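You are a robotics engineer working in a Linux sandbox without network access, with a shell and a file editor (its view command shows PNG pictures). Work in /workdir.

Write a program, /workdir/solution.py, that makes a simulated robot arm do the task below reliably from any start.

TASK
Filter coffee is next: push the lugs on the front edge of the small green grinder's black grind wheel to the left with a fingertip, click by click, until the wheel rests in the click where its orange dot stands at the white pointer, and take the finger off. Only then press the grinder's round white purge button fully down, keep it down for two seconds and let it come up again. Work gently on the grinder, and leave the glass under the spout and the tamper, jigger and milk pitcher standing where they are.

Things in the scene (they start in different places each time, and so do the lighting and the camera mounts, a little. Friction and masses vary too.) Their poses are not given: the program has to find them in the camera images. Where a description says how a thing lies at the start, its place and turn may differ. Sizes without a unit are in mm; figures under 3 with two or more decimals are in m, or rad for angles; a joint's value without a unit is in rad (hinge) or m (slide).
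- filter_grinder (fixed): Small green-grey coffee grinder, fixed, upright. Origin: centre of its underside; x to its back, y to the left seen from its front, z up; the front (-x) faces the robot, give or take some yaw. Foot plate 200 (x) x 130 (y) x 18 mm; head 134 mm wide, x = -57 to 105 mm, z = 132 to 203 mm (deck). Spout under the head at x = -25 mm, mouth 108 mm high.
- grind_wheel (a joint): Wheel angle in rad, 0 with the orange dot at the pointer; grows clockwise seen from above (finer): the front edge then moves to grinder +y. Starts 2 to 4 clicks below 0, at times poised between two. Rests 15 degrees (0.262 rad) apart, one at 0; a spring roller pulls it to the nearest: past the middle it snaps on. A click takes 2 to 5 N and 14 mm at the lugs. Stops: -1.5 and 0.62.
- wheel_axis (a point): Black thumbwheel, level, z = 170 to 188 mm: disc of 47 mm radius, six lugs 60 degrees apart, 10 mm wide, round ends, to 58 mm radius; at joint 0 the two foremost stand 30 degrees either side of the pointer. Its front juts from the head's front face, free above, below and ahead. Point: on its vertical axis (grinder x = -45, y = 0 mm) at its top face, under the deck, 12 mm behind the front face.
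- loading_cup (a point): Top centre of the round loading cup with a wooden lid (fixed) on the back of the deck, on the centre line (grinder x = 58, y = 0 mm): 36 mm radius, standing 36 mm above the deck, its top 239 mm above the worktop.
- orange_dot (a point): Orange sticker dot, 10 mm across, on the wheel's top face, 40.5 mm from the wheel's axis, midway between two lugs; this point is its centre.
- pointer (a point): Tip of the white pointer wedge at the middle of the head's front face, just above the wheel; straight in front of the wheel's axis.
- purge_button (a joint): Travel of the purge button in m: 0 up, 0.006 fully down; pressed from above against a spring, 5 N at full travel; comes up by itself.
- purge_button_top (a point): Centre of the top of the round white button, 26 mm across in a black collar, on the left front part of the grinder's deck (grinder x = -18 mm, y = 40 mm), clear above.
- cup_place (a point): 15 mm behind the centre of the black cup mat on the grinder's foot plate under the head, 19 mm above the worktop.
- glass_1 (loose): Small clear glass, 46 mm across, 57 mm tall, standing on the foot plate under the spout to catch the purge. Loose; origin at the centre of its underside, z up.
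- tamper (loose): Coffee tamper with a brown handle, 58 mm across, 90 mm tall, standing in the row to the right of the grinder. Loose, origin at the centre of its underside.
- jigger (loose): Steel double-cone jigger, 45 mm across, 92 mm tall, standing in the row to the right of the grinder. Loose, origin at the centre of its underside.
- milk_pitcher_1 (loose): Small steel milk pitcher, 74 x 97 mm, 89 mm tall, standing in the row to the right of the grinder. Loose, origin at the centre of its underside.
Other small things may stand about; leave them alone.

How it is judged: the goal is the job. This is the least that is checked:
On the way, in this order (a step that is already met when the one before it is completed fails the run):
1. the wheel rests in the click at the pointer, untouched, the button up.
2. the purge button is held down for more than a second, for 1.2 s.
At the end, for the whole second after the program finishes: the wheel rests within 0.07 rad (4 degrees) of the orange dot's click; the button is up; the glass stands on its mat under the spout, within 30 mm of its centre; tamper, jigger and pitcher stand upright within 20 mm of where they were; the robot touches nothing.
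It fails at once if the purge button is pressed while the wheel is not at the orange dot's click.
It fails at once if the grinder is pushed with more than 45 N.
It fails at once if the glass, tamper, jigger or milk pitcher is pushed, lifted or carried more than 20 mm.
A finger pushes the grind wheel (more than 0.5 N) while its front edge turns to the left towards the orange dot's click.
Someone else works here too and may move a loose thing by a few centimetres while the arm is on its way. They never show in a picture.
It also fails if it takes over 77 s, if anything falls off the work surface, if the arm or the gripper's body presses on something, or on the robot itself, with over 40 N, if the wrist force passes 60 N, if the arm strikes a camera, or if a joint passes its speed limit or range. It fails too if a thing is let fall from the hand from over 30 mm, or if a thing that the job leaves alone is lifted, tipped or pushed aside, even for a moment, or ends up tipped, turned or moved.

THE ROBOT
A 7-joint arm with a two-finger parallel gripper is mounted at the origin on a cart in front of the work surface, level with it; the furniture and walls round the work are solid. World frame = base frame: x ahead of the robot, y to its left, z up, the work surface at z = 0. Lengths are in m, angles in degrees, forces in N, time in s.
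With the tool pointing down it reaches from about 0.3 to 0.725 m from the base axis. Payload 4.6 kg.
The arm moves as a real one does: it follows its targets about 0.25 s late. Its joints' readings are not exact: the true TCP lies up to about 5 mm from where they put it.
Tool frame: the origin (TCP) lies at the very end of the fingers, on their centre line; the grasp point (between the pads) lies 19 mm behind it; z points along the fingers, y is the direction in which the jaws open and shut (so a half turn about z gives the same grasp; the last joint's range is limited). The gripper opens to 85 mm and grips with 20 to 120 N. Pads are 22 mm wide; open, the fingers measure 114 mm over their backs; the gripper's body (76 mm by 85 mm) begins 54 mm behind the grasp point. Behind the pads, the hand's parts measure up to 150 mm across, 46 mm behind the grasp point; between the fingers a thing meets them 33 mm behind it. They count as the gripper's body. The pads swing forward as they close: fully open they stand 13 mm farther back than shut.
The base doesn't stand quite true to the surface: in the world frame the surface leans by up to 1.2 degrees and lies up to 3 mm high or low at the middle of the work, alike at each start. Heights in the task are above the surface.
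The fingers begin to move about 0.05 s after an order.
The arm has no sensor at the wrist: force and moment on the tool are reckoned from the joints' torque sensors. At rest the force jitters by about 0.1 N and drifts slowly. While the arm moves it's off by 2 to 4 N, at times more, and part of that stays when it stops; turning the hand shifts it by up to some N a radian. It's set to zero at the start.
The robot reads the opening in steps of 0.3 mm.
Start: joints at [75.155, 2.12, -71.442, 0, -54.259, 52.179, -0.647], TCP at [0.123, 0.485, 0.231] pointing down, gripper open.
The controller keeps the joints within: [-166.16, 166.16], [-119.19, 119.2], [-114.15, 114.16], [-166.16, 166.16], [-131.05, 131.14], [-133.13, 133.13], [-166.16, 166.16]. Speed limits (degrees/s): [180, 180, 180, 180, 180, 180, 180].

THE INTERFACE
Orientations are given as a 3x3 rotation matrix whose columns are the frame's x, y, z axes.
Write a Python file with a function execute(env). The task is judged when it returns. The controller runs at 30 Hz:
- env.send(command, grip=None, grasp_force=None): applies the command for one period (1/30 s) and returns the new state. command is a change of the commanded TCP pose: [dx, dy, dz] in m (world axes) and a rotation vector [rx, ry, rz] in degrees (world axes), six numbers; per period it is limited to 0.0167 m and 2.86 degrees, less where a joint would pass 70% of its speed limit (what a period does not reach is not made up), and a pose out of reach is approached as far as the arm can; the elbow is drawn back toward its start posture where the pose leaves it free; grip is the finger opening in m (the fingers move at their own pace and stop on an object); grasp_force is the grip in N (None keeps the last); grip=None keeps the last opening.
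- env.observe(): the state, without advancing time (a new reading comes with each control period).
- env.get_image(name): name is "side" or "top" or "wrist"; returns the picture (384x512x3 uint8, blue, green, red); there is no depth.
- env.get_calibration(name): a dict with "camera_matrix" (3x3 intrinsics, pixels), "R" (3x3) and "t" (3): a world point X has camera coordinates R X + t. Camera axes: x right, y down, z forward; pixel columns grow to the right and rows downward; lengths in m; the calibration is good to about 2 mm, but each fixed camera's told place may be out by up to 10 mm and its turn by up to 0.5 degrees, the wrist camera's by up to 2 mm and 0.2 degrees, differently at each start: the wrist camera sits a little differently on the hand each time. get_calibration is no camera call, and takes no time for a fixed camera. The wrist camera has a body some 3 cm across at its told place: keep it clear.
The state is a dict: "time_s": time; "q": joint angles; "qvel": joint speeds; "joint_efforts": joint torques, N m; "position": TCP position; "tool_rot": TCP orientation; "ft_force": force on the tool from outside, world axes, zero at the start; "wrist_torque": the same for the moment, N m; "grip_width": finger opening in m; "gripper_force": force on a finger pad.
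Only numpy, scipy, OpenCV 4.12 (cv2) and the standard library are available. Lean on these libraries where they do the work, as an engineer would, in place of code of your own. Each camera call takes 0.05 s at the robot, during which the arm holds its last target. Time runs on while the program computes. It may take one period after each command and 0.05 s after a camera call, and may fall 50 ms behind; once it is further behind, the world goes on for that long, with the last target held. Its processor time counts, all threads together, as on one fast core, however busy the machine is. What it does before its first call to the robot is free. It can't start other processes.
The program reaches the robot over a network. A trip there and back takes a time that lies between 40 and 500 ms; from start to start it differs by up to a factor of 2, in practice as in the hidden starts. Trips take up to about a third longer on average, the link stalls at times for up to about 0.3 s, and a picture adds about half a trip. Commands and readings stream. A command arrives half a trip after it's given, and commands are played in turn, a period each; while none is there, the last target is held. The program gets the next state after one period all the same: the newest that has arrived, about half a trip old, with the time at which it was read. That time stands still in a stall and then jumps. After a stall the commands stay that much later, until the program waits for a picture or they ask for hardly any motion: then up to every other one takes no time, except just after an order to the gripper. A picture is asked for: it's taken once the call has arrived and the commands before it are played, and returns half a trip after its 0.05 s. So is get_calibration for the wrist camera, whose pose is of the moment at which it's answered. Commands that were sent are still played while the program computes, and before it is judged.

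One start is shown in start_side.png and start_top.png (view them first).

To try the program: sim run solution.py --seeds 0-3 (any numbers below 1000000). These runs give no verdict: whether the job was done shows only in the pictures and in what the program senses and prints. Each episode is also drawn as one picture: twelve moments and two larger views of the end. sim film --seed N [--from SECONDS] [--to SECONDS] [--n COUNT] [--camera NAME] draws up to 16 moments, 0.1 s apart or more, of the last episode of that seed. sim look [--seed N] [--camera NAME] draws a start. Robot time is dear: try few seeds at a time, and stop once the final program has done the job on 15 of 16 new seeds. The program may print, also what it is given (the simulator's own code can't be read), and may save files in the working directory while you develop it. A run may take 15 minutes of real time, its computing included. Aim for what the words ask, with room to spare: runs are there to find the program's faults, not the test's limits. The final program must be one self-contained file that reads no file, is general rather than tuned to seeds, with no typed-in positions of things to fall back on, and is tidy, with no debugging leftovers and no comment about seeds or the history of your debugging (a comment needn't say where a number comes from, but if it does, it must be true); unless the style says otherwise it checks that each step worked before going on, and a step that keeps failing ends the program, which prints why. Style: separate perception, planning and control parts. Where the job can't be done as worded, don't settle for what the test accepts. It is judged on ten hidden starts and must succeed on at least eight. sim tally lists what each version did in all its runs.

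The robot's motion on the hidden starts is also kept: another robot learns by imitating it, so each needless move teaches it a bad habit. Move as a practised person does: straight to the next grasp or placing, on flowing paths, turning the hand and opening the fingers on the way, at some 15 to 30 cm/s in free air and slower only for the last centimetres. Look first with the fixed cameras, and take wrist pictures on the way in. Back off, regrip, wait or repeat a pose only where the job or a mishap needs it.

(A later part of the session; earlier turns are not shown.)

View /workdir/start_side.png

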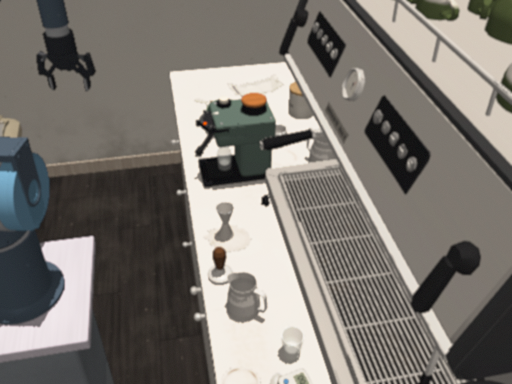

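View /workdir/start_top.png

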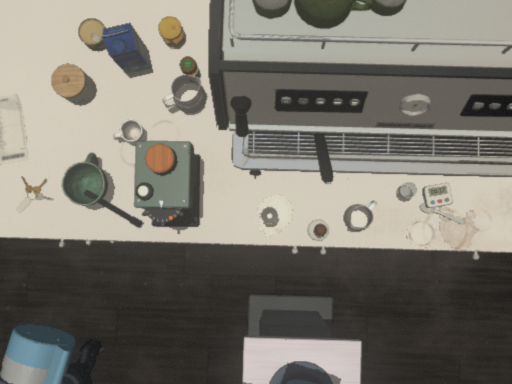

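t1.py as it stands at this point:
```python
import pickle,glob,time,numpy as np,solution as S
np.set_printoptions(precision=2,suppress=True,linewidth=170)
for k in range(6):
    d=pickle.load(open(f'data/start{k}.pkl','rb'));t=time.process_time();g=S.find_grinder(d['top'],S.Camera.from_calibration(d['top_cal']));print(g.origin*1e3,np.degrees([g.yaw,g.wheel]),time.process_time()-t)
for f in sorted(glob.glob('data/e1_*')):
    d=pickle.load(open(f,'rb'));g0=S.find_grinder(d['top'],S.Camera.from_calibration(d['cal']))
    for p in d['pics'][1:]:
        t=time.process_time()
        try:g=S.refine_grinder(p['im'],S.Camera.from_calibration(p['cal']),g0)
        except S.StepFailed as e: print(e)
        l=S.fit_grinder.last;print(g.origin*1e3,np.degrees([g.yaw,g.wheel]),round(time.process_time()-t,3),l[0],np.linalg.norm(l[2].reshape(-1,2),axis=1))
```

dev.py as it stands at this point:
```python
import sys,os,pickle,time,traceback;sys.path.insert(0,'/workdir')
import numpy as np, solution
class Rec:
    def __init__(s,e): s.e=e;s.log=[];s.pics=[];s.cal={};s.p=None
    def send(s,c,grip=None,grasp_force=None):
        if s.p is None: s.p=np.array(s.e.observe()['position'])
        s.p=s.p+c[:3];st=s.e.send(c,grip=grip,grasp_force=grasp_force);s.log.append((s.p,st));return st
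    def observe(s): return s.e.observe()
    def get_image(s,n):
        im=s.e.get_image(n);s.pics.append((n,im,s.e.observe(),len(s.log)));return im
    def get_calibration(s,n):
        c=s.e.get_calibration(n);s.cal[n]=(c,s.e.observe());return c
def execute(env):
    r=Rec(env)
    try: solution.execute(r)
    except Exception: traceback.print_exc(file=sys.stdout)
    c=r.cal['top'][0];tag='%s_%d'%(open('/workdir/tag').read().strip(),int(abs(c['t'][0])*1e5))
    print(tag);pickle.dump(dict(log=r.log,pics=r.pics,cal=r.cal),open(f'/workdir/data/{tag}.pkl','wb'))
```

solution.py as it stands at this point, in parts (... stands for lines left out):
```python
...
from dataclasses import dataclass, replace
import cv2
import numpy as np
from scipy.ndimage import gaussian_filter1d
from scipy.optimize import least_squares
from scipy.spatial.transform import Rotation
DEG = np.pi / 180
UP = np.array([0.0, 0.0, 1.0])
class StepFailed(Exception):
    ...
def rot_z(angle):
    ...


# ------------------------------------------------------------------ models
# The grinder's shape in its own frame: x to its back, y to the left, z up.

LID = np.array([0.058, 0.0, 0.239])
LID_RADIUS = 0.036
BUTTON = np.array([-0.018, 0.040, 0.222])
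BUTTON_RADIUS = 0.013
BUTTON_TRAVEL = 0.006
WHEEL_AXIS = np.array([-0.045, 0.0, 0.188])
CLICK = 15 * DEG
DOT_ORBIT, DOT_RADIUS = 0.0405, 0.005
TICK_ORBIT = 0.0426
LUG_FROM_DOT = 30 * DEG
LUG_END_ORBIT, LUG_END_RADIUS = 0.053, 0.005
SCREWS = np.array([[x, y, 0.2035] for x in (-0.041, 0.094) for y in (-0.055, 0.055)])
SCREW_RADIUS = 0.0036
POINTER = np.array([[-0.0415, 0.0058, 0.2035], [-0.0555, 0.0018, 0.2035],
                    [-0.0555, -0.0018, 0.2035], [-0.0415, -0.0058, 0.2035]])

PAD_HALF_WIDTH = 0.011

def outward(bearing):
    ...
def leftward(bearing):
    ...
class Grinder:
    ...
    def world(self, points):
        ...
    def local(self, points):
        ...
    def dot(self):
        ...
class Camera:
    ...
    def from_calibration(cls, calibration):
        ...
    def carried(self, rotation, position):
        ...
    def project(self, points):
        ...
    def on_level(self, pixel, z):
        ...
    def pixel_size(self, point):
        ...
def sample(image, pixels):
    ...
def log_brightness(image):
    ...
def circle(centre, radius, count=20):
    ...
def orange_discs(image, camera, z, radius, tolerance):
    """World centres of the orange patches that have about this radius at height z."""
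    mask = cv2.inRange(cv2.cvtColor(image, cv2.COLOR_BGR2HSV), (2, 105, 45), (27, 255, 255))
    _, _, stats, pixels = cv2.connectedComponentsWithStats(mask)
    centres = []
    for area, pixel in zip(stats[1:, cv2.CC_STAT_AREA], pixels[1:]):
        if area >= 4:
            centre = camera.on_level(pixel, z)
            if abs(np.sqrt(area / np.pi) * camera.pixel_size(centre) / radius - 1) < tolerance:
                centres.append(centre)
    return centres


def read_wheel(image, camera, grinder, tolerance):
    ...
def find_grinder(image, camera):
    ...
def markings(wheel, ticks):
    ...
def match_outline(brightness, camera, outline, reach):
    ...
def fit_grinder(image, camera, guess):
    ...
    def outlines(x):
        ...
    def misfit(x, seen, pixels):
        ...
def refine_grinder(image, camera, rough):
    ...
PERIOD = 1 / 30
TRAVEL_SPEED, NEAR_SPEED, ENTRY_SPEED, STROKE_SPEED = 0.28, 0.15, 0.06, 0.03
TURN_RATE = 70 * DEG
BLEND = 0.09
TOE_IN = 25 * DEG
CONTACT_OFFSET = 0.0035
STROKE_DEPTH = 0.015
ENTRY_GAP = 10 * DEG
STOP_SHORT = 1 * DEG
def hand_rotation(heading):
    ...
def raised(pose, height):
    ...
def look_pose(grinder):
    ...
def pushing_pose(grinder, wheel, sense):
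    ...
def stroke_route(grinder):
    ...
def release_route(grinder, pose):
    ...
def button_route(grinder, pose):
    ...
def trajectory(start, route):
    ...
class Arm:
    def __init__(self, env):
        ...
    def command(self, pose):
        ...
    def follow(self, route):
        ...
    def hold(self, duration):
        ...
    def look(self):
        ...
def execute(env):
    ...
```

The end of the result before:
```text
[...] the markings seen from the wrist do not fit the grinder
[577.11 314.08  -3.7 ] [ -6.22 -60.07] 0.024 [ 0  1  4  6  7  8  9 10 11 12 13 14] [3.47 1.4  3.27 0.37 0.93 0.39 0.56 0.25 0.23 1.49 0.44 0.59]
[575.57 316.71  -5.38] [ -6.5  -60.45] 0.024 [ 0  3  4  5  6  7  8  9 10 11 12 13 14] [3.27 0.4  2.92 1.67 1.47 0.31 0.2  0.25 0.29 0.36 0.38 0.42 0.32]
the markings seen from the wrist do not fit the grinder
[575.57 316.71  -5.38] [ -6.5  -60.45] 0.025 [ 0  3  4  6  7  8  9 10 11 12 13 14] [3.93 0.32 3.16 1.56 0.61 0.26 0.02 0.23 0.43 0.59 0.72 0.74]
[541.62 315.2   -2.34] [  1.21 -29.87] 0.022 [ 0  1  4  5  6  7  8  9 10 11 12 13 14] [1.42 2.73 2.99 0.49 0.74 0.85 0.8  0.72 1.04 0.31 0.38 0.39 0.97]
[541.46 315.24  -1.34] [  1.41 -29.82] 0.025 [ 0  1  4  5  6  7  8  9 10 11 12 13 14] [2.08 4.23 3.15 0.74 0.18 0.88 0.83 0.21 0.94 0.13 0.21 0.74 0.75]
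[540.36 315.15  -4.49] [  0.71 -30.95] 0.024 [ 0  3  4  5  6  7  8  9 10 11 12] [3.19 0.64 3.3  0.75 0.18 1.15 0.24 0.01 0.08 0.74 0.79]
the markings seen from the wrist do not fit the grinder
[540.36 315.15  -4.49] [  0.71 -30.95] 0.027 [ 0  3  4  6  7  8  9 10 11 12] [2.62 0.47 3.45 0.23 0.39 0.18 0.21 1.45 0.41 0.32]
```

```bash
cd /workdir; cat > ba2.py <<'E'
import pickle,glob,numpy as np,solution as S,sys
from scipy.optimize import least_squares
from scipy.spatial.transform import Rotation as Rot
np.set_printoptions(precision=2,suppress=True,linewidth=170)
D=[]
def add(V,im,cam,g,j):
    try:g=S.refine_grinder(im,cam,g)
    except S.StepFailed as e: print(e)
    seen,px,_,ticks=S.fit_grinder.last;V.append((cam,g,seen,px,ticks,j))
for f in sorted(glob.glob('data/e1_*')):
    d=pickle.load(open(f,'rb'));g0=S.find_grinder(d['top'],S.Camera.from_calibration(d['cal']));V=[]
    for p in d['pics'][1:]: add(V,p['im'],S.Camera.from_calibration(p['cal']),g0,0)
    D.append(V)
for f in sorted(sum([glob.glob(a) for a in sys.argv[1:]],[])):
    d=pickle.load(open(f,'rb'));g0=S.find_grinder(d['pics'][0][1],S.Camera.from_calibration(d['cal']['top'][0]));V=[]
    c,st=d['cal']['wrist'];m=S.Camera.from_calibration(c).carried(st['tool_rot'].T,-st['tool_rot'].T@st['position'])
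    for j,(n,im,st,k) in enumerate(d['pics'][1:3]): add(V,im,m.carried(st['tool_rot'],st['position']),S.replace(g0,wheel=g0.wheel*(1-j)),j)
    D.append(V)
N=14
def res(z,free):
    a,b,sy,px,pz,tr,bz,sz=z[:8];out=[]
    for i,V in enumerate(D):
        x=z[N+9*i:N+9+9*i];G=Rot.from_rotvec([z[8],z[9],0]).as_matrix()@S.rot_z(x[3])
        for cam,_,seen,pix,ticks,j in V:
            w=x[4+j]
            L=np.array([[a,-sy,sz],[a,sy,sz],[b,-sy,sz],[b,sy,sz],[px,0,pz],[-.018,.04,bz],S.WHEEL_AXIS+.0405*S.outward(w)]+[S.WHEEL_AXIS+tr*S.outward(w+k*S.CLICK) for k in ticks])
            Xc=(L[seen]@G.T+x[:3])@cam.R.T+cam.t+x[6:9];q=Xc[:,:2]/Xc[:,2:]
            q=q*(1+z[10]+z[13]*(q**2).sum(1,keepdims=True))+z[11:13]
            out.append((q*cam.K[0,0]+cam.K[:2,2]-pix).ravel())
        out.append(x[6:9]/.002*.4);out.append([x[5]*.1])
    out.append(z[10:14]*(1e4 if not free else 10));out.append([(sz-.2035)*1e3])
    return np.concatenate(out)
for free in (0,1):
    z=np.r_[-.041,.094,.055,-.0485,.2035,.0426,.222,.2035,np.zeros(6),np.concatenate([np.r_[V[0][1].origin,V[0][1].yaw,V[0][1].wheel,0,0,0,0] for V in D])]
    r=least_squares(res,z,args=(free,),loss='soft_l1',f_scale=.5,x_scale='jac');z=r.x
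    print(r.fun.std(),np.median(abs(r.fun)),'model',z[:8]*1e3,'tilt',np.degrees(z[8:10]),'f,pp,k%',z[10:14]*100)
    for x in z[N:].reshape(-1,9): print(x[:3]*1e3,np.degrees(x[3:6]),x[6:]*1e3)
E
python3 ba2.py
```

```text
the markings seen from the wrist do not fit the grinder
the markings seen from the wrist do not fit the grinder
the markings seen from the wrist do not fit the grinder
the markings seen from the wrist do not fit the grinder
0.4543083706874055 0.28218494409418327 model [-39.93  92.26  54.12 -46.97 203.17  42.32 224.13 203.53] tilt [0.61 0.45] f,pp,k% [-0. -0. -0.  0.]
[532.37 278.76  -3.31] [ 19.75 -45.09   0.  ] [-1.95  1.49  0.37]
[577.2  317.33  -3.77] [ -6.23 -60.05  -0.  ] [0.32 2.22 0.59]
[539.73 316.04  -2.38] [  0.97 -30.1    0.  ] [-0.83  0.06  0.02]
0.4393364370529346 0.2709314280460262 model [-39.96  92.55  54.15 -46.99 203.    42.32 223.97 203.29] tilt [0.49 0.53] f,pp,k% [-0.35 -0.48 -0.25  0.09]
[531.89 278.48  -2.59] [ 19.79 -45.14  -0.  ] [-0.85  1.65  0.41]
[576.81 317.09  -3.01] [ -6.17 -60.07  -0.  ] [1.42 2.44 0.59]
[539.25 315.94  -1.59] [  1.02 -30.16  -0.  ] [0.34 0.14 0.04]
```

```bash
cd /workdir; sed -i 's/0.040, 0.222/0.040, 0.224/; s/TICK_ORBIT = 0.0426/TICK_ORBIT = 0.0423/; s/(-0.041, 0.094) for y in (-0.055, 0.055)/(-0.040, 0.0923) for y in (-0.054, 0.054)/; s/-0.0415,/-0.040,/g; s/-0.0555,/-0.054,/g' solution.py; python3 t1.py | tail -12; echo a > tag; sim run dev.py --seeds 2-3
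```

```text
[531.64 277.52  -2.59] [ 19.77 -45.14] 0.025 [ 0  1  4  6  7  8  9 10 11 12 13 14] [0.32 0.2  0.73 0.66 0.81 0.27 0.26 0.36 0.25 0.28 0.24 0.12]
[531.42 277.52  -2.61] [ 19.81 -45.09] 0.025 [ 0  1  4  6  7  8  9 10 11 12 13 14] [0.27 0.56 0.83 0.66 0.93 0.2  0.26 0.27 0.27 0.26 0.33 0.19]
[532.76 279.14  -2.79] [ 19.75 -45.03] 0.025 [ 0  1  3  4  5  6  7  8  9 10 11 12 13 14] [0.78 1.18 0.41 0.65 0.93 0.07 1.03 0.06 0.15 0.15 0.17 0.25 0.26 0.24]
[532.7  278.76  -3.19] [ 19.79 -45.12] 0.025 [ 0  3  4  5  6  7  8  9 10 11 12 13 14] [0.93 0.18 0.81 0.92 0.06 0.82 0.1  0.15 0.18 0.21 0.27 1.02 0.41]
[576.92 314.06  -2.78] [ -6.32 -60.21] 0.024 [ 0  1  4  5  6  7  8  9 10 11 12 13 14] [0.37 0.15 0.21 0.19 0.2  0.27 0.87 0.78 0.14 0.22 1.2  0.18 0.37]
[576.65 314.22  -2.95] [ -6.14 -60.12] 0.024 [ 0  1  4  6  7  8  9 10 11 12 13 14] [0.2  0.18 0.6  0.16 0.84 0.91 0.73 0.08 0.06 1.33 0.63 0.16]
[576.88 316.75  -2.63] [ -6.27 -60.04] 0.025 [ 0  3  4  6  7  8  9 10 11 12 13 14] [1.25 0.29 0.74 1.03 0.24 0.06 0.09 0.12 0.18 0.24 0.22 0.4 ]
[576.56 316.13  -3.25] [ -6.16 -59.96] 0.026 [ 0  3  4  5  6  7  8  9 10 11 12 13 14] [1.73 0.24 0.29 0.98 1.76 0.2  0.09 0.03 0.08 0.88 0.98 0.96 1.4 ]
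[541.37 314.73  -1.37] [  0.84 -30.13] 0.023 [ 0  1  4  5  6  7  8  9 10 11 12 13 14] [0.25 0.11 0.76 0.31 0.15 0.17 0.67 0.81 0.93 0.29 0.32 0.06 1.16]
[541.19 314.62  -1.18] [  0.85 -30.15] 0.024 [ 0  1  4  5  6  7  8  9 10 11 12 13 14] [0.51 0.26 0.72 0.45 0.28 0.08 0.67 0.08 0.9  0.14 0.11 0.12 1.15]
[541.74 314.85  -1.91] [  0.97 -29.94] 0.026 [ 0  3  4  5  6  7  8  9 10 11 12] [0.5  0.06 0.5  0.92 0.18 0.27 0.1  0.14 0.33 1.1  1.12]
[541.43 314.6   -2.17] [  1.02 -30.1 ] 0.025 [ 0  3  4  6  7  8  9 10 11 12] [0.39 0.17 0.91 0.1  0.12 0.16 0.05 0.86 0.76 0.22]
seed 2: ran (17.65 s)
  peaks (forces smoothed over 0.04 s; joint_speed as a share of its limit): {'wrist_N': 25.31, 'joint_speed': 0.33}
  printed:
    Grinder(origin=array([5.84574140e-01, 3.16028404e-01, 1.11022302e-16]), yaw=np.float64(-0.11780972450961724), wheel=np.float64(-1.0590696963897916)) Grinder(origin=array([ 0.58074006,  0.31168477, -0.00213852]), yaw=np.float64(-0.11361916782026928), wheel=np.float64(-1.0528057889702416)) [ -6.50989879 -60.32132835]
    Grinder(origin=array([ 0.57686701,  0.31342949, -0.00152159]), yaw=np.float64(-0.10992667969320233), wheel=np.float64(-0.005524010837224219)) [-6.2983348  -0.31650251]
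    a_12990
seed 3: ran (16.2 s)
  peaks (forces smoothed over 0.04 s; joint_speed as a share of its limit): {'wrist_N': 25.49, 'joint_speed': 0.18}
  printed:
    Grinder(origin=array([5.39425843e-01, 3.04129648e-01, 1.11022302e-16]), yaw=np.float64(0.0), wheel=np.float64(-0.5277316370390899)) Grinder(origin=array([ 0.54351865,  0.31217211, -0.00113257]), yaw=np.float64(0.008393458137259523), wheel=np.float64(-0.5316031862945588)) [  0.48090973 -30.45861895]
    Grinder(origin=array([ 0.54136516,  0.31333527, -0.00088444]), yaw=np.float64(0.01245021080883667), wheel=np.float64(-0.007531798324448211)) [ 0.71334453 -0.43154026]
    a_11447
seed 2 drawn, picture: /workdir/pics/film_11_2.png
seed 3 drawn, picture: /workdir/pics/film_11_3.png
2 run
```

```bash
cd /workdir; cat > pl.py <<'E'
import pickle,glob,sys,numpy as np,cv2
np.set_printoptions(precision=1,suppress=True,linewidth=170)
rows=[]
for f in sorted(glob.glob(sys.argv[1])):
    d=pickle.load(open(f,'rb'));rows.append(np.hstack([p[1] for p in d['pics'][1:4]]))
    ks=[p[3] for p in d['pics']];print(f,ks)
    if len(sys.argv)>2:
      for k,(p,s) in enumerate(d['log']):
        if k>=ks[1]-3 and k%int(sys.argv[2])==0: print(k,'%.2f'%s['time_s'],p*1e3,s['position']*1e3,s['ft_force'],s['grip_width'],round(s['gripper_force'],1))
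cv2.imwrite('pics/w.png',np.vstack(rows))
E
python3 pl.py 'data/a_12990*' 3;python3 pl.py 'data/a_*'
```

View /workdir/pics/w.png

```text
data/a_12990.pkl [0, 62, 224, 410]
60 2.33 [478.9 316.5 250. ] [462.9 324.5 249.3] [-1.8  0.3  1.2] 0.0 0.0
63 2.67 [478.9 316.4 250. ] [477.6 317.2 250.1] [-1.3 -0.1 -0.7] 0.0 0.0
66 2.76 [479.1 315.7 249.3] [478.2 316.9 250.1] [-0.9  0.1 -0.4] 0.0 0.0
69 2.86 [480.  312.2 246. ] [478.5 316.7 250.1] [-1.   0.  -0.5] 0.0 0.0
72 2.97 [482.1 304.3 238.7] [478.8 316.5 250.1] [-1.   0.1 -0.6] 0.0 0.0
75 3.07 [484.9 293.9 229.2] [479.1 315.6 249.5] [-1.  -0.  -0.1] 0.0 0.0
78 3.17 [487.6 283.6 219.3] [480.5 313.  246.8] [-0.   0.6  0.9] 0.0 0.0
81 3.27 [489.8 275.5 210.3] [482.1 307.2 241.4] [0.4 0.  1.8] 0.0 0.0
84 3.37 [490.8 271.8 202.9] [484.4 299.1 233.8] [1.2 0.9 1.4] 0.0 0.0
87 3.47 [491.  271.  196.7] [486.8 290.1 225.1] [0.5 0.1 1.4] 0.0 0.0
90 3.57 [491.  270.9 190.6] [488.8 282.1 216.5] [0.4 0.4 1.6] 0.0 0.0
93 3.67 [491.  270.9 184.6] [490.2 276.7 208.6] [ 0.4 -0.3  1.6] 0.0 0.0
96 3.76 [490.9 271.  178.8] [490.9 273.9 202.2] [-0.5 -0.1  2.1] 0.0 0.0
99 3.86 [490.5 271.4 174. ] [491.2 272.4 195.5] [-0.   0.4  2.7] 0.0 0.0
102 3.97 [489.3 272.7 171.5] [491.  271.6 188.6] [0.3 0.1 2.3] 0.0 0.0
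105 4.07 [487.5 274.7 170.9] [490.5 271.2 182.6] [ 1.2 -0.2  2.2] 0.0 0.0
108 4.17 [485.6 277.  170.9] [490.4 271.1 177.7] [ 0.6 -0.8  2.4] 0.0 0.0
111 4.27 [483.8 279.4 170.9] [489.8 271.9 174.3] [ 1.2 -0.7  2.3] 0.0 0.0
114 4.37 [482.1 281.9 170.9] [488.6 273.5 172.6] [ 2.4 -1.   2.3] 0.0 0.0
117 4.47 [480.6 284.5 170.9] [487.2 275.5 171.7] [ 2.8 -0.4  2. ] 0.0 0.0
120 4.57 [479.1 287.1 170.9] [485.8 277.9 171.4] [ 2.4 -0.3  2.4] 0.0 0.0
123 4.67 [477.8 289.8 170.9] [484.2 280.3 171.2] [ 2.  -1.   1.4] 0.0 0.0
126 4.77 [476.6 292.5 170.9] [482.5 282.7 171.2] [ 3.  -2.1  0.4] 0.0 0.4
129 4.87 [475.5 295.3 170.9] [481.2 284.7 171.1] [ 3.  -5.   1.3] 0.0 1.6
132 4.96 [474.6 298.2 170.9] [479.8 287.1 171.1] [ 1.5 -3.8  1. ] 0.0 0.9
135 5.07 [473.8 301.  170.9] [478.  289.9 170.9] [ 1.5 -2.2  0.4] 0.0 0.2
138 5.17 [473.1 304.  170.9] [476.7 292.7 170.7] [ 1.7 -2.1  0.1] 0.0 0.0
141 5.27 [472.6 306.9 170.9] [475.7 295.5 170.6] [ 0.7 -2.6  0.2] 0.0 0.0
144 5.37 [472.2 309.9 170.9] [474.8 298.1 170.6] [  2.3 -10.    1.6] 0.0 3.3
147 5.47 [472.  312.9 170.9] [474.  300.9 170.6] [-1.  -4.3  1.2] 0.0 1.0
150 5.57 [471.8 315.9 170.9] [473.3 303.9 170.6] [-1.9 -2.9  1.4] -0.0 0.7
153 5.67 [471.9 318.9 170.9] [472.9 307.1 170.6] [-0.3 -2.3  0.5] -0.0 0.0
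156 5.77 [472.  321.9 170.9] [472.7 310.1 170.7] [-0.2 -3.2  1. ] 0.0 0.0
159 5.87 [472.3 324.8 170.9] [472.3 312.9 170.6] [ 0.4 -9.7  1.9] 0.0 2.5
162 5.97 [472.8 327.8 170.9] [472.1 315.7 170.6] [-2.2 -4.2  2. ] 0.0 1.3
165 6.07 [473.4 330.7 170.9] [472.2 318.8 170.6] [-2.2 -3.   1. ] 0.0 1.1
168 6.16 [474.1 333.7 170.9] [472.4 321.7 170.6] [-2.4 -1.8  1.1] 0.0 1.1
171 6.27 [474.9 336.5 170.9] [473.  325.  170.7] [ 0.1 -3.4 -0.3] 0.0 0.1
174 6.37 [475.9 339.3 170.9] [473.4 327.8 170.6] [-0.6 -7.5 -0.4] -0.0 1.7
177 6.47 [476.7 341.4 170.9] [473.6 330.3 170.5] [-4.  -5.   0.5] -0.0 1.6
180 6.57 [477.1 342.5 170.9] [474.5 333.5 170.5] [-4.1 -3.6 -0.1] -0.0 1.3
183 6.67 [477.2 342.7 170.9] [475.4 336.5 170.6] [-4.3 -1.9 -0.1] -0.0 1.1
186 6.77 [477.2 342.7 170.9] [476.3 338.9 170.6] [-2.2 -1.2 -0.8] -0.0 1.0
189 6.87 [477.2 342.7 170.9] [476.9 340.7 170.7] [-1.8 -0.7 -0.3] -0.0 0.8
192 6.97 [477.1 342.4 171.6] [477.1 341.5 170.7] [-2.  -2.5 -0.4] -0.0 0.6
195 7.07 [476.6 341.2 174.4] [477.2 341.9 170.8] [-2.4 -3.5 -0.3] -0.0 0.6
198 7.17 [476.  339.6 181.3] [477.3 342.2 170.9] [-2.2 -3.3 -0.5] -0.0 0.4
201 7.27 [475.9 338.3 192.8] [477.2 342.3 171.3] [-2.1 -2.5 -0.8] -0.0 0.3
204 7.37 [476.9 336.  206.5] [477.1 342.2 173.4] [-1.1 -0.9 -1.2] -0.0 0.0
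207 7.47 [479.1 331.4 219.8] [476.4 341.  178.8] [-1.2 -0.4 -2.1] 0.0 0.0
210 7.57 [481.6 326.4 230.6] [476.3 339.5 187.7] [-2.3 -0.8 -1.8] 0.0 0.0
213 7.67 [483.  323.5 236.3] [477.  337.4 199.1] [-1.4 -1.  -2.5] 0.0 0.0
216 7.77 [483.3 322.8 237.8] [478.7 333.9 211.3] [-1.7 -0.9 -2. ] 0.0 0.0
219 7.87 [483.4 322.8 237.9] [480.6 329.8 222.2] [-1.2 -1.1 -1.7] 0.0 0.0
222 7.97 [483.4 322.8 237.9] [482.1 326.5 229.8] [-1.  -1.7 -1.2] 0.0 0.0
225 8.31 [483.4 322.8 237.9] [483.2 323.1 237.3] [-1.1 -0.8 -1.3] 0.0 0.0
228 8.41 [484.3 323.2 237.9] [483.3 322.9 237.6] [-1.  -0.9 -1.2] 0.0 0.0
231 8.50 [488.9 325.  238. ] [483.3 322.9 237.8] [-0.8 -1.  -1.3] 0.0 0.0
234 8.61 [499.1 329.1 238.4] [483.3 322.8 238. ] [-0.9 -1.2 -1.2] 0.0 0.0
237 8.71 [512.3 334.5 238.8] [484.1 323.  238.2] [-1.8 -1.6 -1.3] 0.0 0.0
240 8.81 [526.2 340.1 239.3] [488.2 324.7 238.4] [-1.6 -3.2 -0.4] 0.0 0.0
243 8.91 [540.  345.7 239.7] [495.9 327.9 238.7] [-1.3 -2.8 -0.5] 0.0 0.0
246 9.01 [552.5 350.8 239.5] [506.6 332.3 239. ] [-1.8 -2.2 -0.2] 0.0 0.0
249 9.11 [560.4 354.  237.2] [519.  337.3 239.5] [-2.4 -1.3 -0.1] 0.0 0.0
252 9.20 [563.  355.  232.7] [530.9 342.2 239.8] [-2.8 -2.9 -0.6] 0.0 0.0
255 9.31 [563.4 355.2 228.6] [544.2 347.5 239.4] [-2.1 -2.5 -0.5] 0.0 0.0
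258 9.41 [563.4 355.2 226.8] [553.3 351.1 237.5] [-2.3 -2.1  0.5] 0.0 0.0
261 9.51 [563.4 355.2 226.5] [558.5 353.2 234.2] [-2.4 -2.7  1.1] 0.0 0.0
264 9.61 [563.4 355.2 226.5] [561.  354.2 231. ] [-2.5 -2.3  1.6] 0.0 0.0
267 9.71 [563.4 355.2 226.5] [562.  354.6 229. ] [-2.3 -2.2  2. ] 0.0 0.0
270 9.81 [563.4 355.2 226.5] [562.8 355.  228.4] [-2.6 -2.1  2. ] 0.0 0.0
273 9.90 [563.4 355.2 226.5] [563.2 355.2 227.8] [-2.5 -2.2  1.4] 0.0 0.0
276 10.01 [563.4 355.2 226.5] [563.3 355.2 227.2] [-2.4 -2.3  1.5] 0.0 0.0
279 10.10 [563.4 355.2 226.3] [563.3 355.2 226.9] [-2.3 -2.2  1.3] 0.0 0.0
282 10.21 [563.4 355.2 225.9] [563.4 355.3 226.7] [-2.2 -2.3  1.3] 0.0 0.0
285 10.31 [563.4 355.2 225.5] [563.5 355.3 226.5] [-2.1 -2.3  1.3] 0.0 0.0
288 10.41 [563.4 355.2 225.1] [563.5 355.3 226.2] [-2.1 -2.3  1.4] 0.0 0.0
291 10.51 [563.4 355.2 224.7] [563.4 355.2 225.7] [-2.1 -2.3  1.2] 0.0 0.0
294 10.60 [563.4 355.2 224.3] [563.2 355.1 225.3] [-2.  -2.4  1.2] 0.0 0.0
297 10.71 [563.4 355.2 223.9] [563.2 355.1 225.1] [-1.5 -2.2  1.2] 0.0 0.0
300 10.81 [563.4 355.2 223.5] [563.3 355.2 224.9] [-1.6 -2.2  1.2] 0.0 0.0
303 10.91 [563.4 355.2 223.1] [563.3 355.2 224.6] [-1.6 -2.6  1.1] 0.0 0.0
306 11.01 [563.4 355.2 222.7] [563.3 355.2 224.2] [-1.5 -2.8  1.2] 0.0 0.0
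309 11.11 [563.4 355.2 222.3] [563.4 355.2 223.8] [-1.4 -2.6  1.3] 0.0 0.0
312 11.21 [563.4 355.2 221.9] [563.4 355.2 223.5] [-1.4 -2.7  1.4] 0.0 0.0
315 11.31 [563.4 355.2 221.5] [563.4 355.2 223.1] [-1.4 -2.6  1.6] 0.0 0.0
318 11.41 [563.4 355.2 221.1] [563.4 355.2 222.7] [-1.5 -2.6  1.7] 0.0 0.0
321 11.51 [563.4 355.2 220.7] [563.4 355.2 222.2] [-1.4 -2.8  1.6] 0.0 0.0
324 11.61 [563.4 355.2 220.3] [563.4 355.2 221.9] [-1.7 -2.5  2.7] 0.0 0.6
327 11.71 [563.4 355.2 219.9] [563.4 355.2 221.6] [-1.8 -2.9  3. ] 0.0 0.7
330 11.81 [563.4 355.2 219.5] [563.4 355.2 221.2] [-1.5 -2.7  3.4] 0.0 0.9
333 11.91 [563.4 355.2 219.1] [563.4 355.2 220.7] [-1.7 -2.6  3.7] 0.0 1.0
336 12.01 [563.4 355.2 218.7] [563.4 355.2 220.3] [-1.6 -2.6  4.1] 0.0 1.1
339 12.11 [563.4 355.2 218.3] [563.4 355.2 219.9] [-1.7 -2.5  4. ] 0.0 1.2
342 12.21 [563.4 355.2 217.9] [563.4 355.2 219.5] [-1.7 -2.4  4.1] 0.0 1.3
345 12.31 [563.4 355.2 217.5] [563.4 355.2 219.1] [-1.7 -2.4  4.4] 0.0 1.4
348 12.41 [563.4 355.2 217.1] [563.4 355.2 218.7] [-2.  -2.4  4.7] 0.0 1.6
351 12.50 [563.4 355.2 216.7] [563.4 355.2 218.4] [-2.1 -2.6  4.8] 0.0 1.7
354 12.61 [563.4 355.2 216.3] [563.4 355.2 217.9] [-2.6 -2.7  5. ] 0.0 1.8
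357 12.71 [563.4 355.2 215.9] [563.4 355.3 217.5] [-3.  -2.8  5.6] 0.0 1.9
360 12.80 [563.4 355.2 215.5] [563.4 355.3 217.2] [-3.4 -2.9  5.6] 0.0 2.0
363 12.91 [563.4 355.2 215.1] [563.4 355.3 216.7] [-4.1 -3.2  6. ] 0.0 2.1
366 13.01 [563.4 355.2 214.7] [563.5 355.3 216.3] [-4.6 -3.3  6.2] 0.0 2.2
369 13.11 [563.4 355.2 214.3] [563.5 355.3 215.9] [-4.5 -3.3  6.5] 0.0 2.4
372 13.21 [563.4 355.2 213.9] [563.5 355.3 215.7] [-5.6 -3.6 10.1] 0.0 4.2
375 13.31 [563.4 355.2 213.5] [563.5 355.3 215.6] [-6.6 -4.1 13.5] 0.0 5.9
378 13.41 [563.4 355.2 213.5] [563.5 355.3 215.6] [-7.5 -4.7 16.9] 0.0 7.5
381 13.50 [563.4 355.2 213.5] [563.5 355.3 215.5] [-8.5 -5.2 20.1] 0.0 9.1
384 13.61 [563.4 355.2 213.5] [563.5 355.3 215.5] [-9.3 -5.7 22.5] 0.0 10.4
387 13.71 [563.4 355.2 213.5] [563.5 355.3 215.4] [-9.6 -5.8 23.6] 0.0 10.9
390 13.81 [563.4 355.2 213.5] [563.5 355.3 215.4] [-9.7 -5.9 24.2] 0.0 11.2
393 13.91 [563.4 355.2 213.5] [563.6 355.3 215.4] [-9.8 -6.  24.3] 0.0 11.3
396 14.00 [563.4 355.2 213.5] [563.6 355.3 215.4] [-9.8 -6.1 24.4] 0.0 11.3
399 14.11 [563.4 355.2 213.5] [563.5 355.3 215.4] [-9.7 -6.  24.5] 0.0 11.4
402 14.21 [563.4 355.2 213.5] [563.6 355.3 215.4] [-9.8 -6.1 24.6] 0.0 11.5
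405 14.31 [563.4 355.2 213.5] [563.5 355.4 215.4] [-9.7 -6.  24.8] 0.0 11.5
408 14.41 [563.4 355.2 213.5] [563.6 355.3 215.4] [-9.7 -6.  24.9] 0.0 11.6
411 14.75 [563.4 355.2 213.6] [563.6 355.3 215.4] [-9.7 -6.  25.2] 0.0 11.7
414 14.85 [563.4 355.2 214. ] [563.6 355.3 215.4] [-9.8 -6.  25.2] 0.0 11.7
417 14.95 [563.4 355.2 215.9] [563.5 355.3 215.4] [-9.7 -5.9 25.2] 0.0 11.8
420 15.04 [563.4 355.2 220.3] [563.5 355.3 215.4] [-9.8 -5.9 25.3] 0.0 11.8
423 15.15 [563.4 355.2 226.1] [563.6 355.4 215.5] [-10.5  -6.4  22.1] 0.0 10.2
426 15.24 [563.4 355.2 232. ] [563.5 355.3 216. ] [-4.6 -3.2  5.7] 0.0 2.3
429 15.35 [563.4 355.2 237.6] [563.3 355.2 218.7] [-0.8 -1.3  2.5] 0.0 1.5
432 15.45 [563.4 355.2 241.7] [563.3 355.2 223.3] [-0.4 -2.1 -0.3] 0.0 0.0
435 15.55 [563.4 355.2 243.3] [563.3 355.2 228.5] [-1.  -1.2  0.1] 0.0 0.0
438 15.65 [563.4 355.2 243.5] [563.4 355.2 233.9] [-1.3 -1.  -0.7] 0.0 0.0
441 15.75 [563.4 355.2 243.5] [563.5 355.3 238.3] [-1.5 -1.6 -1. ] 0.0 0.0
444 15.85 [563.4 355.2 243.5] [563.5 355.3 241. ] [-1.5 -0.7 -1. ] 0.0 0.0
447 15.95 [563.4 355.2 243.5] [563.4 355.2 242.4] [-1.6 -0.6 -0.8] 0.0 0.0
450 16.05 [563.4 355.2 243.5] [563.4 355.2 243. ] [-1.6 -0.6 -0.4] 0.0 0.0
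453 16.15 [563.4 355.2 243.5] [563.4 355.2 243.3] [-1.6 -0.6 -0.5] 0.0 0.0
data/a_11447.pkl [0, 59, 183, 372]
data/a_12990.pkl [0, 62, 224, 410]
```

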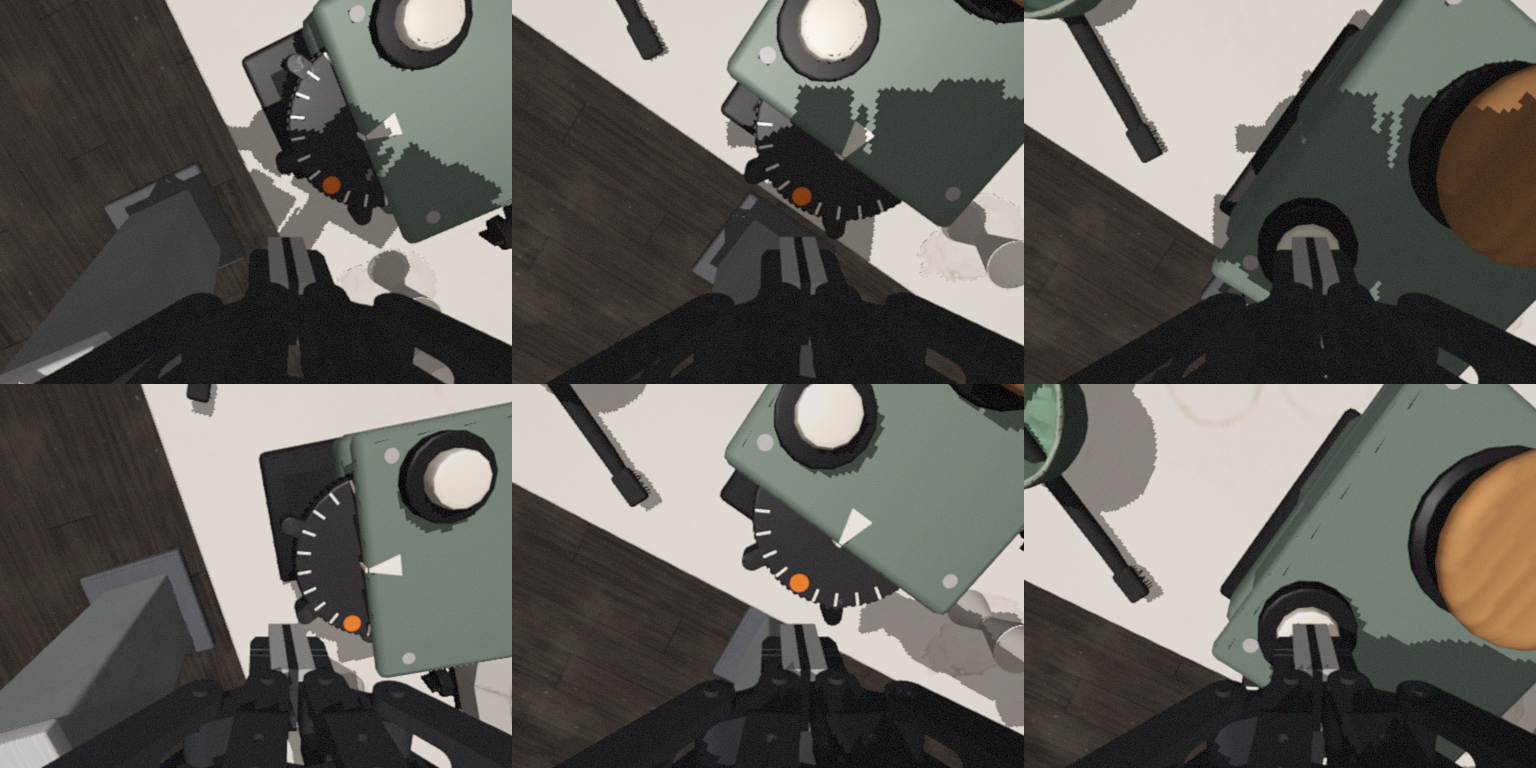

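```bash
cd /workdir; python3 ba2.py 'data/a_*'; cat > st.py <<'E'
import pickle,glob,sys,numpy as np,cv2,solution as S
np.set_printoptions(precision=1,suppress=True,linewidth=170)
W=np.full((300*len(glob.glob(sys.argv[1])),1500,3),255,np.uint8)
for r,f in enumerate(sorted(glob.glob(sys.argv[1]))):
    d=pickle.load(open(f,'rb'));ks=[p[3] for p in d['pics']]
    hd=np.array([np.degrees(np.arctan2(s['tool_rot'][1,0],s['tool_rot'][0,0])) for p,s in d['log']])
    g0=S.find_grinder(d['pics'][0][1],S.Camera.from_calibration(d['cal']['top'][0]))
    c,st=d['cal']['wrist'];m=S.Camera.from_calibration(c).carried(st['tool_rot'].T,-st['tool_rot'].T@st['position'])
    n,im,st,k=d['pics'][1];g=S.refine_grinder(im,m.carried(st['tool_rot'],st['position']),g0)
    t0=g.local(S.pushing_pose(g,0,1)[:3])-S.WHEEL_AXIS
    pts=[];p2=[]
    for p,s in d['log'][ks[1]:ks[2]]:
        q=g.local(s['position'])-S.WHEEL_AXIS
        if q[2]<-.005:
            a=np.degrees(np.arctan2(q[1],-q[0])-np.arctan2(t0[1],-t0[0]));pts.append((1300+a*17,r*300+280-s['gripper_force']*50));p2.append((1300+a*17,r*300+280-np.linalg.norm(s['ft_force'])*20))
    for a in range(-75,1,15): cv2.line(W,(1300+a*17,r*300),(1300+a*17,r*300+290),(200,200,200))
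    cv2.polylines(W,[np.int32(pts)],False,(0,0,255));cv2.polylines(W,[np.int32(p2)],False,(255,0,0));cv2.putText(W,f,(5,r*300+20),0,.6,(0,0,0))
cv2.imwrite('pics/w.png',W)
E
python3 st.py 'data/a_*'
```

View /workdir/pics/w.png

```text
0.3776261469309364 0.19302530781320115 model [-39.97  91.96  54.01 -46.91 203.4   42.3  224.23 203.47] tilt [0.72 0.41] f,pp,k% [ 0. -0. -0.  0.]
[532.7  279.05  -2.82] [ 19.77 -45.05   0.  ] [-2.1   1.57  0.39]
[577.42 317.59  -3.31] [ -6.24 -60.11  -0.  ] [0.18 2.24 0.57]
[540.02 316.13  -1.9 ] [  0.96 -30.1   -0.  ] [-1.07  0.19  0.06]
[542.77 319.44  -1.75] [  0.91 -30.11  -0.21] [1.21 4.29 0.65]
[579.03 320.08  -3.06] [ -6.05 -59.94  -0.05] [1.86 5.18 0.68]
0.36932246194070384 0.19567309140412092 model [-39.99  92.19  54.05 -46.92 203.28  42.31 223.9  203.25] tilt [0.61 0.46] f,pp,k% [-0.32 -0.31 -0.25  0.28]
[532.38 278.8   -2.25] [ 19.79 -45.1    0.  ] [-1.32  1.82  0.43]
[577.2  317.36  -2.68] [ -6.22 -60.14   0.  ] [0.93 2.55 0.59]
[539.74 316.02  -1.19] [  0.99 -30.14   0.  ] [-0.24  0.37  0.11]
[542.73 319.13  -1.21] [  0.94 -30.09  -0.23] [1.76 4.72 0.67]
[579.   319.76  -2.5 ] [ -6.03 -59.91  -0.06] [2.42 5.62 0.69]
```

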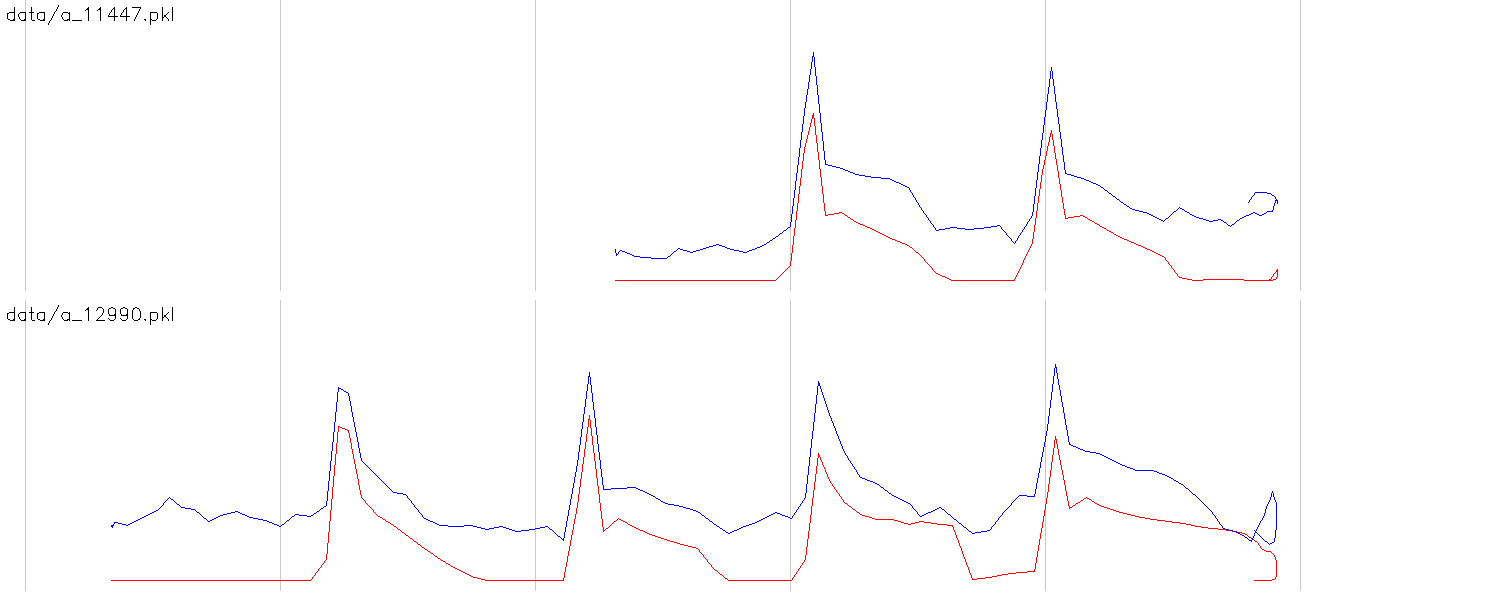

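```bash
cd /workdir; cat > t2.py <<'E'
import pickle,glob,numpy as np,solution as S
np.set_printoptions(precision=2,suppress=True,linewidth=170)
for f in sorted(glob.glob('data/e1_*')):
    d=pickle.load(open(f,'rb'));g0=S.find_grinder(d['top'],S.Camera.from_calibration(d['cal']))
    p0,p1=d['pics'][:2];cam=S.Camera.from_calibration(p1['cal'])
    g1=S.refine_grinder(p1['im'],cam,g0);g=S.refine_grinder(p0['im'],cam,g0)
    tip=g1.local(p1['st']['position']);print('seen lag',(g1.world(tip)-g.world(tip))*1e3,np.degrees(g1.yaw-g.yaw))
    k=p0['k']
    for s in [l[2] for l in d['log'][k-2:k]]+[p0['st']]+[l[2] for l in d['log'][k:k+4]]: print('   ',round(s['time_s'],3),(s['position']-p1['st']['position'])*1e3,s is p0['st'])
E
python3 t2.py
```

```text
seen lag [-15.38  13.44  -1.89] 1.8607859075837319
    2.125 [-35.23  29.64  -4.43] False
    2.158 [-30.45  25.56  -3.85] False
    2.4 [-6.98  5.72 -0.95] True
    2.433 [-5.42  4.41 -0.75] False
    2.458 [-4.5   3.63 -0.63] False
    2.5 [-3.27  2.59 -0.47] False
    2.525 [-2.71  2.12 -0.39] False
seen lag [-17.96  11.25  -1.82] 2.4586137258864715
    2.133 [-41.96  24.05  -4.4 ] False
    2.158 [-37.71  21.61  -3.95] False
    2.408 [-8.47  4.85 -0.93] True
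    2.442 [-6.59  3.77 -0.74] False
    2.475 [-5.13  2.92 -0.6 ] False
    2.508 [-3.99  2.26 -0.46] False
    2.542 [-3.11  1.73 -0.36] False
seen lag [-14.3   10.73  -2.37] 3.616994859174267
    2.125 [-30.53  20.04  -4.01] False
    2.15 [-27.22  17.83  -3.59] False
    2.367 [-7.07  4.61 -0.98] True
    2.392 [-5.87  3.81 -0.82] False
    2.425 [-4.55  2.93 -0.65] False
    2.458 [-3.52  2.24 -0.52] False
    2.492 [-2.74  1.72 -0.41] False
```

```bash
cd /workdir; python3 - <<'E'
import pickle,glob,numpy as np
for f in sorted(glob.glob('data/a_*')):
    d=pickle.load(open(f,'rb'));ks=[p[3] for p in d['pics']];print(f)
    L=[(p,s) for p,s in d['log'][ks[2]:ks[3]]]
    i=next(i for i,(p,s) in enumerate(L) if s['gripper_force']>0)
    for p,s in L[i-1:i+4]+L[i+4::5]: print('%.2f %.2f %.2f %.2f'%(p[2]*1e3,s['position'][2]*1e3,2*s['gripper_force'],s['ft_force'][2]))
E
mkdir -p looks; time (for s in $(seq 10 49); do f=$(sim look --seed $s --camera top | awk '{print $2}'); mv $f looks/$s.png; done)
python3 - <<'E'
import pickle,cv2,numpy as np,solution as S
np.set_printoptions(precision=0,suppress=True)
cam=S.Camera.from_calibration(pickle.load(open('data/start2.pkl','rb'))['top_cal']);T=[]
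for s in range(10,50):
    im=cv2.imread(f'looks/{s}.png');T.append(cv2.resize(im[115:255,110:240],None,fx=1.6,fy=1.6))
    try: g=S.find_grinder(im,cam);print(s,g.origin*1e3,np.degrees([g.yaw,g.wheel]),np.linalg.norm(g.world(S.BUTTON)[:2]).round(3))
    except S.StepFailed as e: print(s,e)
cv2.imwrite('pics/w.png',np.vstack([np.hstack(T[i:i+8]) for i in range(0,40,8)]))
E
```

View /workdir/pics/w.png

```text
data/a_11447.pkl
220.85 222.27 0.00 -0.15
220.72 222.15 1.05 0.69
220.58 222.02 1.36 1.09
220.45 221.95 1.40 1.21
220.32 221.86 1.47 1.09
220.18 221.72 1.54 1.19
219.52 221.02 1.94 1.66
218.85 220.33 2.33 1.77
218.18 219.66 2.72 2.40
217.52 218.99 3.10 2.80
216.85 218.35 3.49 3.28
216.18 217.64 3.89 3.36
215.52 216.99 4.25 3.41
214.85 216.30 4.65 3.86
214.18 215.96 9.62 8.83
213.92 215.82 15.71 14.90
213.92 215.72 20.68 19.81
213.92 215.69 22.35 21.47
213.92 215.67 22.88 21.99
213.92 215.65 23.03 22.16
213.92 215.66 23.18 22.26
213.92 215.66 23.31 22.38
data/a_12990.pkl
220.48 222.04 0.00 1.42
220.35 221.86 1.28 2.67
220.21 221.78 1.35 2.73
220.08 221.70 1.40 2.88
219.95 221.57 1.47 3.01
219.81 221.46 1.54 3.10
219.15 220.74 1.94 3.70
218.48 220.07 2.34 3.99
217.81 219.40 2.72 4.28
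217.15 218.73 3.11 4.74
216.48 218.08 3.49 5.08
215.81 217.39 3.87 5.55
215.15 216.74 4.25 5.97
214.48 216.09 4.63 6.35
213.81 215.71 9.01 10.80
213.55 215.58 15.08 16.88
213.55 215.46 20.14 21.98
213.55 215.42 22.04 23.80
213.55 215.42 22.57 24.30
213.55 215.43 22.75 24.52
213.55 215.41 22.96 24.66
213.55 215.40 23.15 24.93
10 [613. 305.   0.] [-14. -46.] 0.698
11 [518. 307.   0.] [-11. -28.] 0.617
12 [586. 361.   0.] [-13. -31.] 0.705
13 [602. 323.   0.] [ -2. -29.] 0.69
14 [537. 343.   0.] [ 20. -43.] 0.63
15 [566. 338.   0.] [-18. -42.] 0.679
16 [580. 343.   0.] [ -2. -62.] 0.682
17 [554. 321.   0.] [  3. -28.] 0.644
18 [545. 330.   0.] [ -7. -45.] 0.649
19 [586. 357.   0.] [-25. -50.] 0.71
20 [515. 334.   0.] [ -2. -38.] 0.624
21 [566. 367.   0.] [-10. -27.] 0.69
22 [521. 303.   0.] [  8. -63.] 0.603
23 [565. 331.   0.] [-13. -29.] 0.67
24 [548. 325.   0.] [  1. -29.] 0.643
25 [583. 274.   0.] [ -7. -57.] 0.653
26 [522. 324.   0.] [  6. -44.] 0.617
27 [595. 344.   0.] [-10. -55.] 0.7
28 [608. 358.   0.] [-21. -41.] 0.727
29 [523. 331.   0.] [ -4. -60.] 0.63
30 [562. 334.   0.] [  2. -47.] 0.658
31 [530. 327.   0.] [  6. -31.] 0.626
32 [532. 334.   0.] [ -4. -30.] 0.639
33 [515. 320.   0.] [ -4. -59.] 0.616
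34 [566. 307.   0.] [ -1. -45.] 0.649
35 [569. 332.   0.] [ 11. -30.] 0.656
36 [560. 304.   0.] [  2. -58.] 0.641
37 [541. 353.   0.] [  1. -60.] 0.654
38 [530. 347.   0.] [ 15. -42.] 0.63
39 [586. 305.   0.] [  0. -30.] 0.665
40 [573. 318.   0.] [-25. -42.] 0.678
41 [554. 285.   0.] [ 12. -43.] 0.618
42 [526. 297.   0.] [ 10. -59.] 0.602
43 [551. 280.   0.] [  5. -47.] 0.618
44 [541. 331.   0.] [ 26. -39.] 0.622
45 [546. 372.   0.] [  9. -44.] 0.663
46 [582. 268.   0.] [ -3. -45.] 0.645
47 [602. 334.   0.] [-16. -43.] 0.705
48 [523. 293.   0.] [ 12. -30.] 0.596
49 [566. 295.   0.] [ -7. -45.] 0.648

real	2m12.696s
user	0m1.358s
sys	0m0.419s
```

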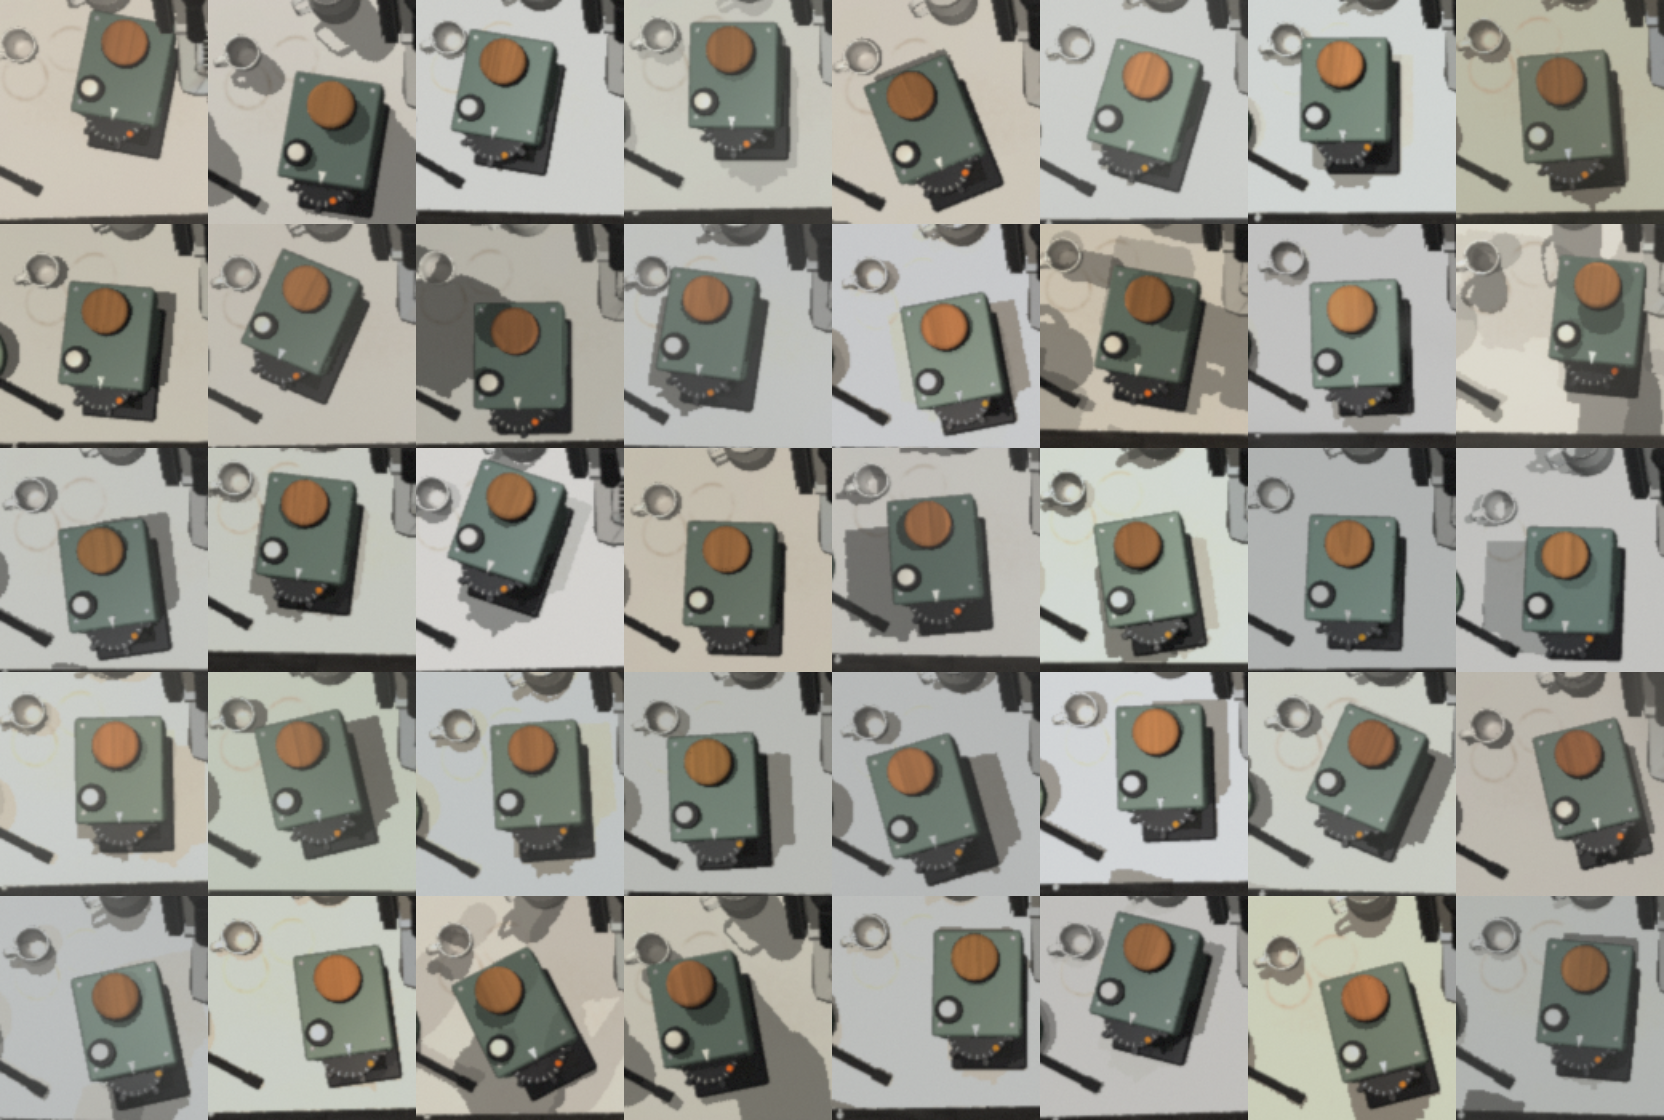

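```bash
cd /workdir; cp solution.py old_a.py; python3 - <<'E'
import pickle,cv2,numpy as np,types
src=open('solution.py').read()
cal=pickle.load(open('data/start2.pkl','rb'))['top_cal']
for sat in (60,75,90,105,120,135):
    S=types.ModuleType('s');import sys;sys.modules['s']=S;exec(src.replace('(2, 105, 45)',f'(2, {sat}, 45)'),S.__dict__)
    cam=S.Camera.from_calibration(cal);bad=[]
    for s in range(10,50):
        try: g=S.find_grinder(cv2.imread(f'looks/{s}.png'),cam)
        except S.StepFailed as e: bad.append((s,str(e)[4:9]))
    print(sat,bad)
import solution as S
cam=S.Camera.from_calibration(cal);o=[]
for s in range(10,50):
    im=cv2.imread(f'looks/{s}.png');g=S.find_grinder(im,cam);h=cv2.cvtColor(im,cv2.COLOR_BGR2HSV)
    u,v=np.round(cam.project(g.dot())).astype(int);a,b=np.round(cam.project(g.world(S.LID))).astype(int);c,d=np.round(cam.project(g.world(np.array([-.01,-.025,.203])))).astype(int)
    B,G,R=im[d-3:d+4,c-3:c+4].mean((0,1))
    o.append([*h[v,u],*np.median(h[b-6:b+6,a-6:a+6].reshape(-1,3),0),100*(G-max(B,R))/G,100*(G-(B+R)/2)/G])
print(np.min(o,0),np.max(o,0))
E
```

```text
60 []
75 []
90 []
105 []
120 []
135 [(13, 'grind'), (15, 'grind'), (17, 'grind'), (19, 'grind'), (21, 'grind'), (25, 'grind'), (30, 'grind'), (34, 'grind'), (35, 'grind'), (42, 'grind'), (49, 'grind')]
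[ 10.         152.         164.          12.         124.
 123.           5.80148059   8.79979829] [ 20.         212.         216.          15.         160.
 192.          10.97911477  11.8198681 ]
```

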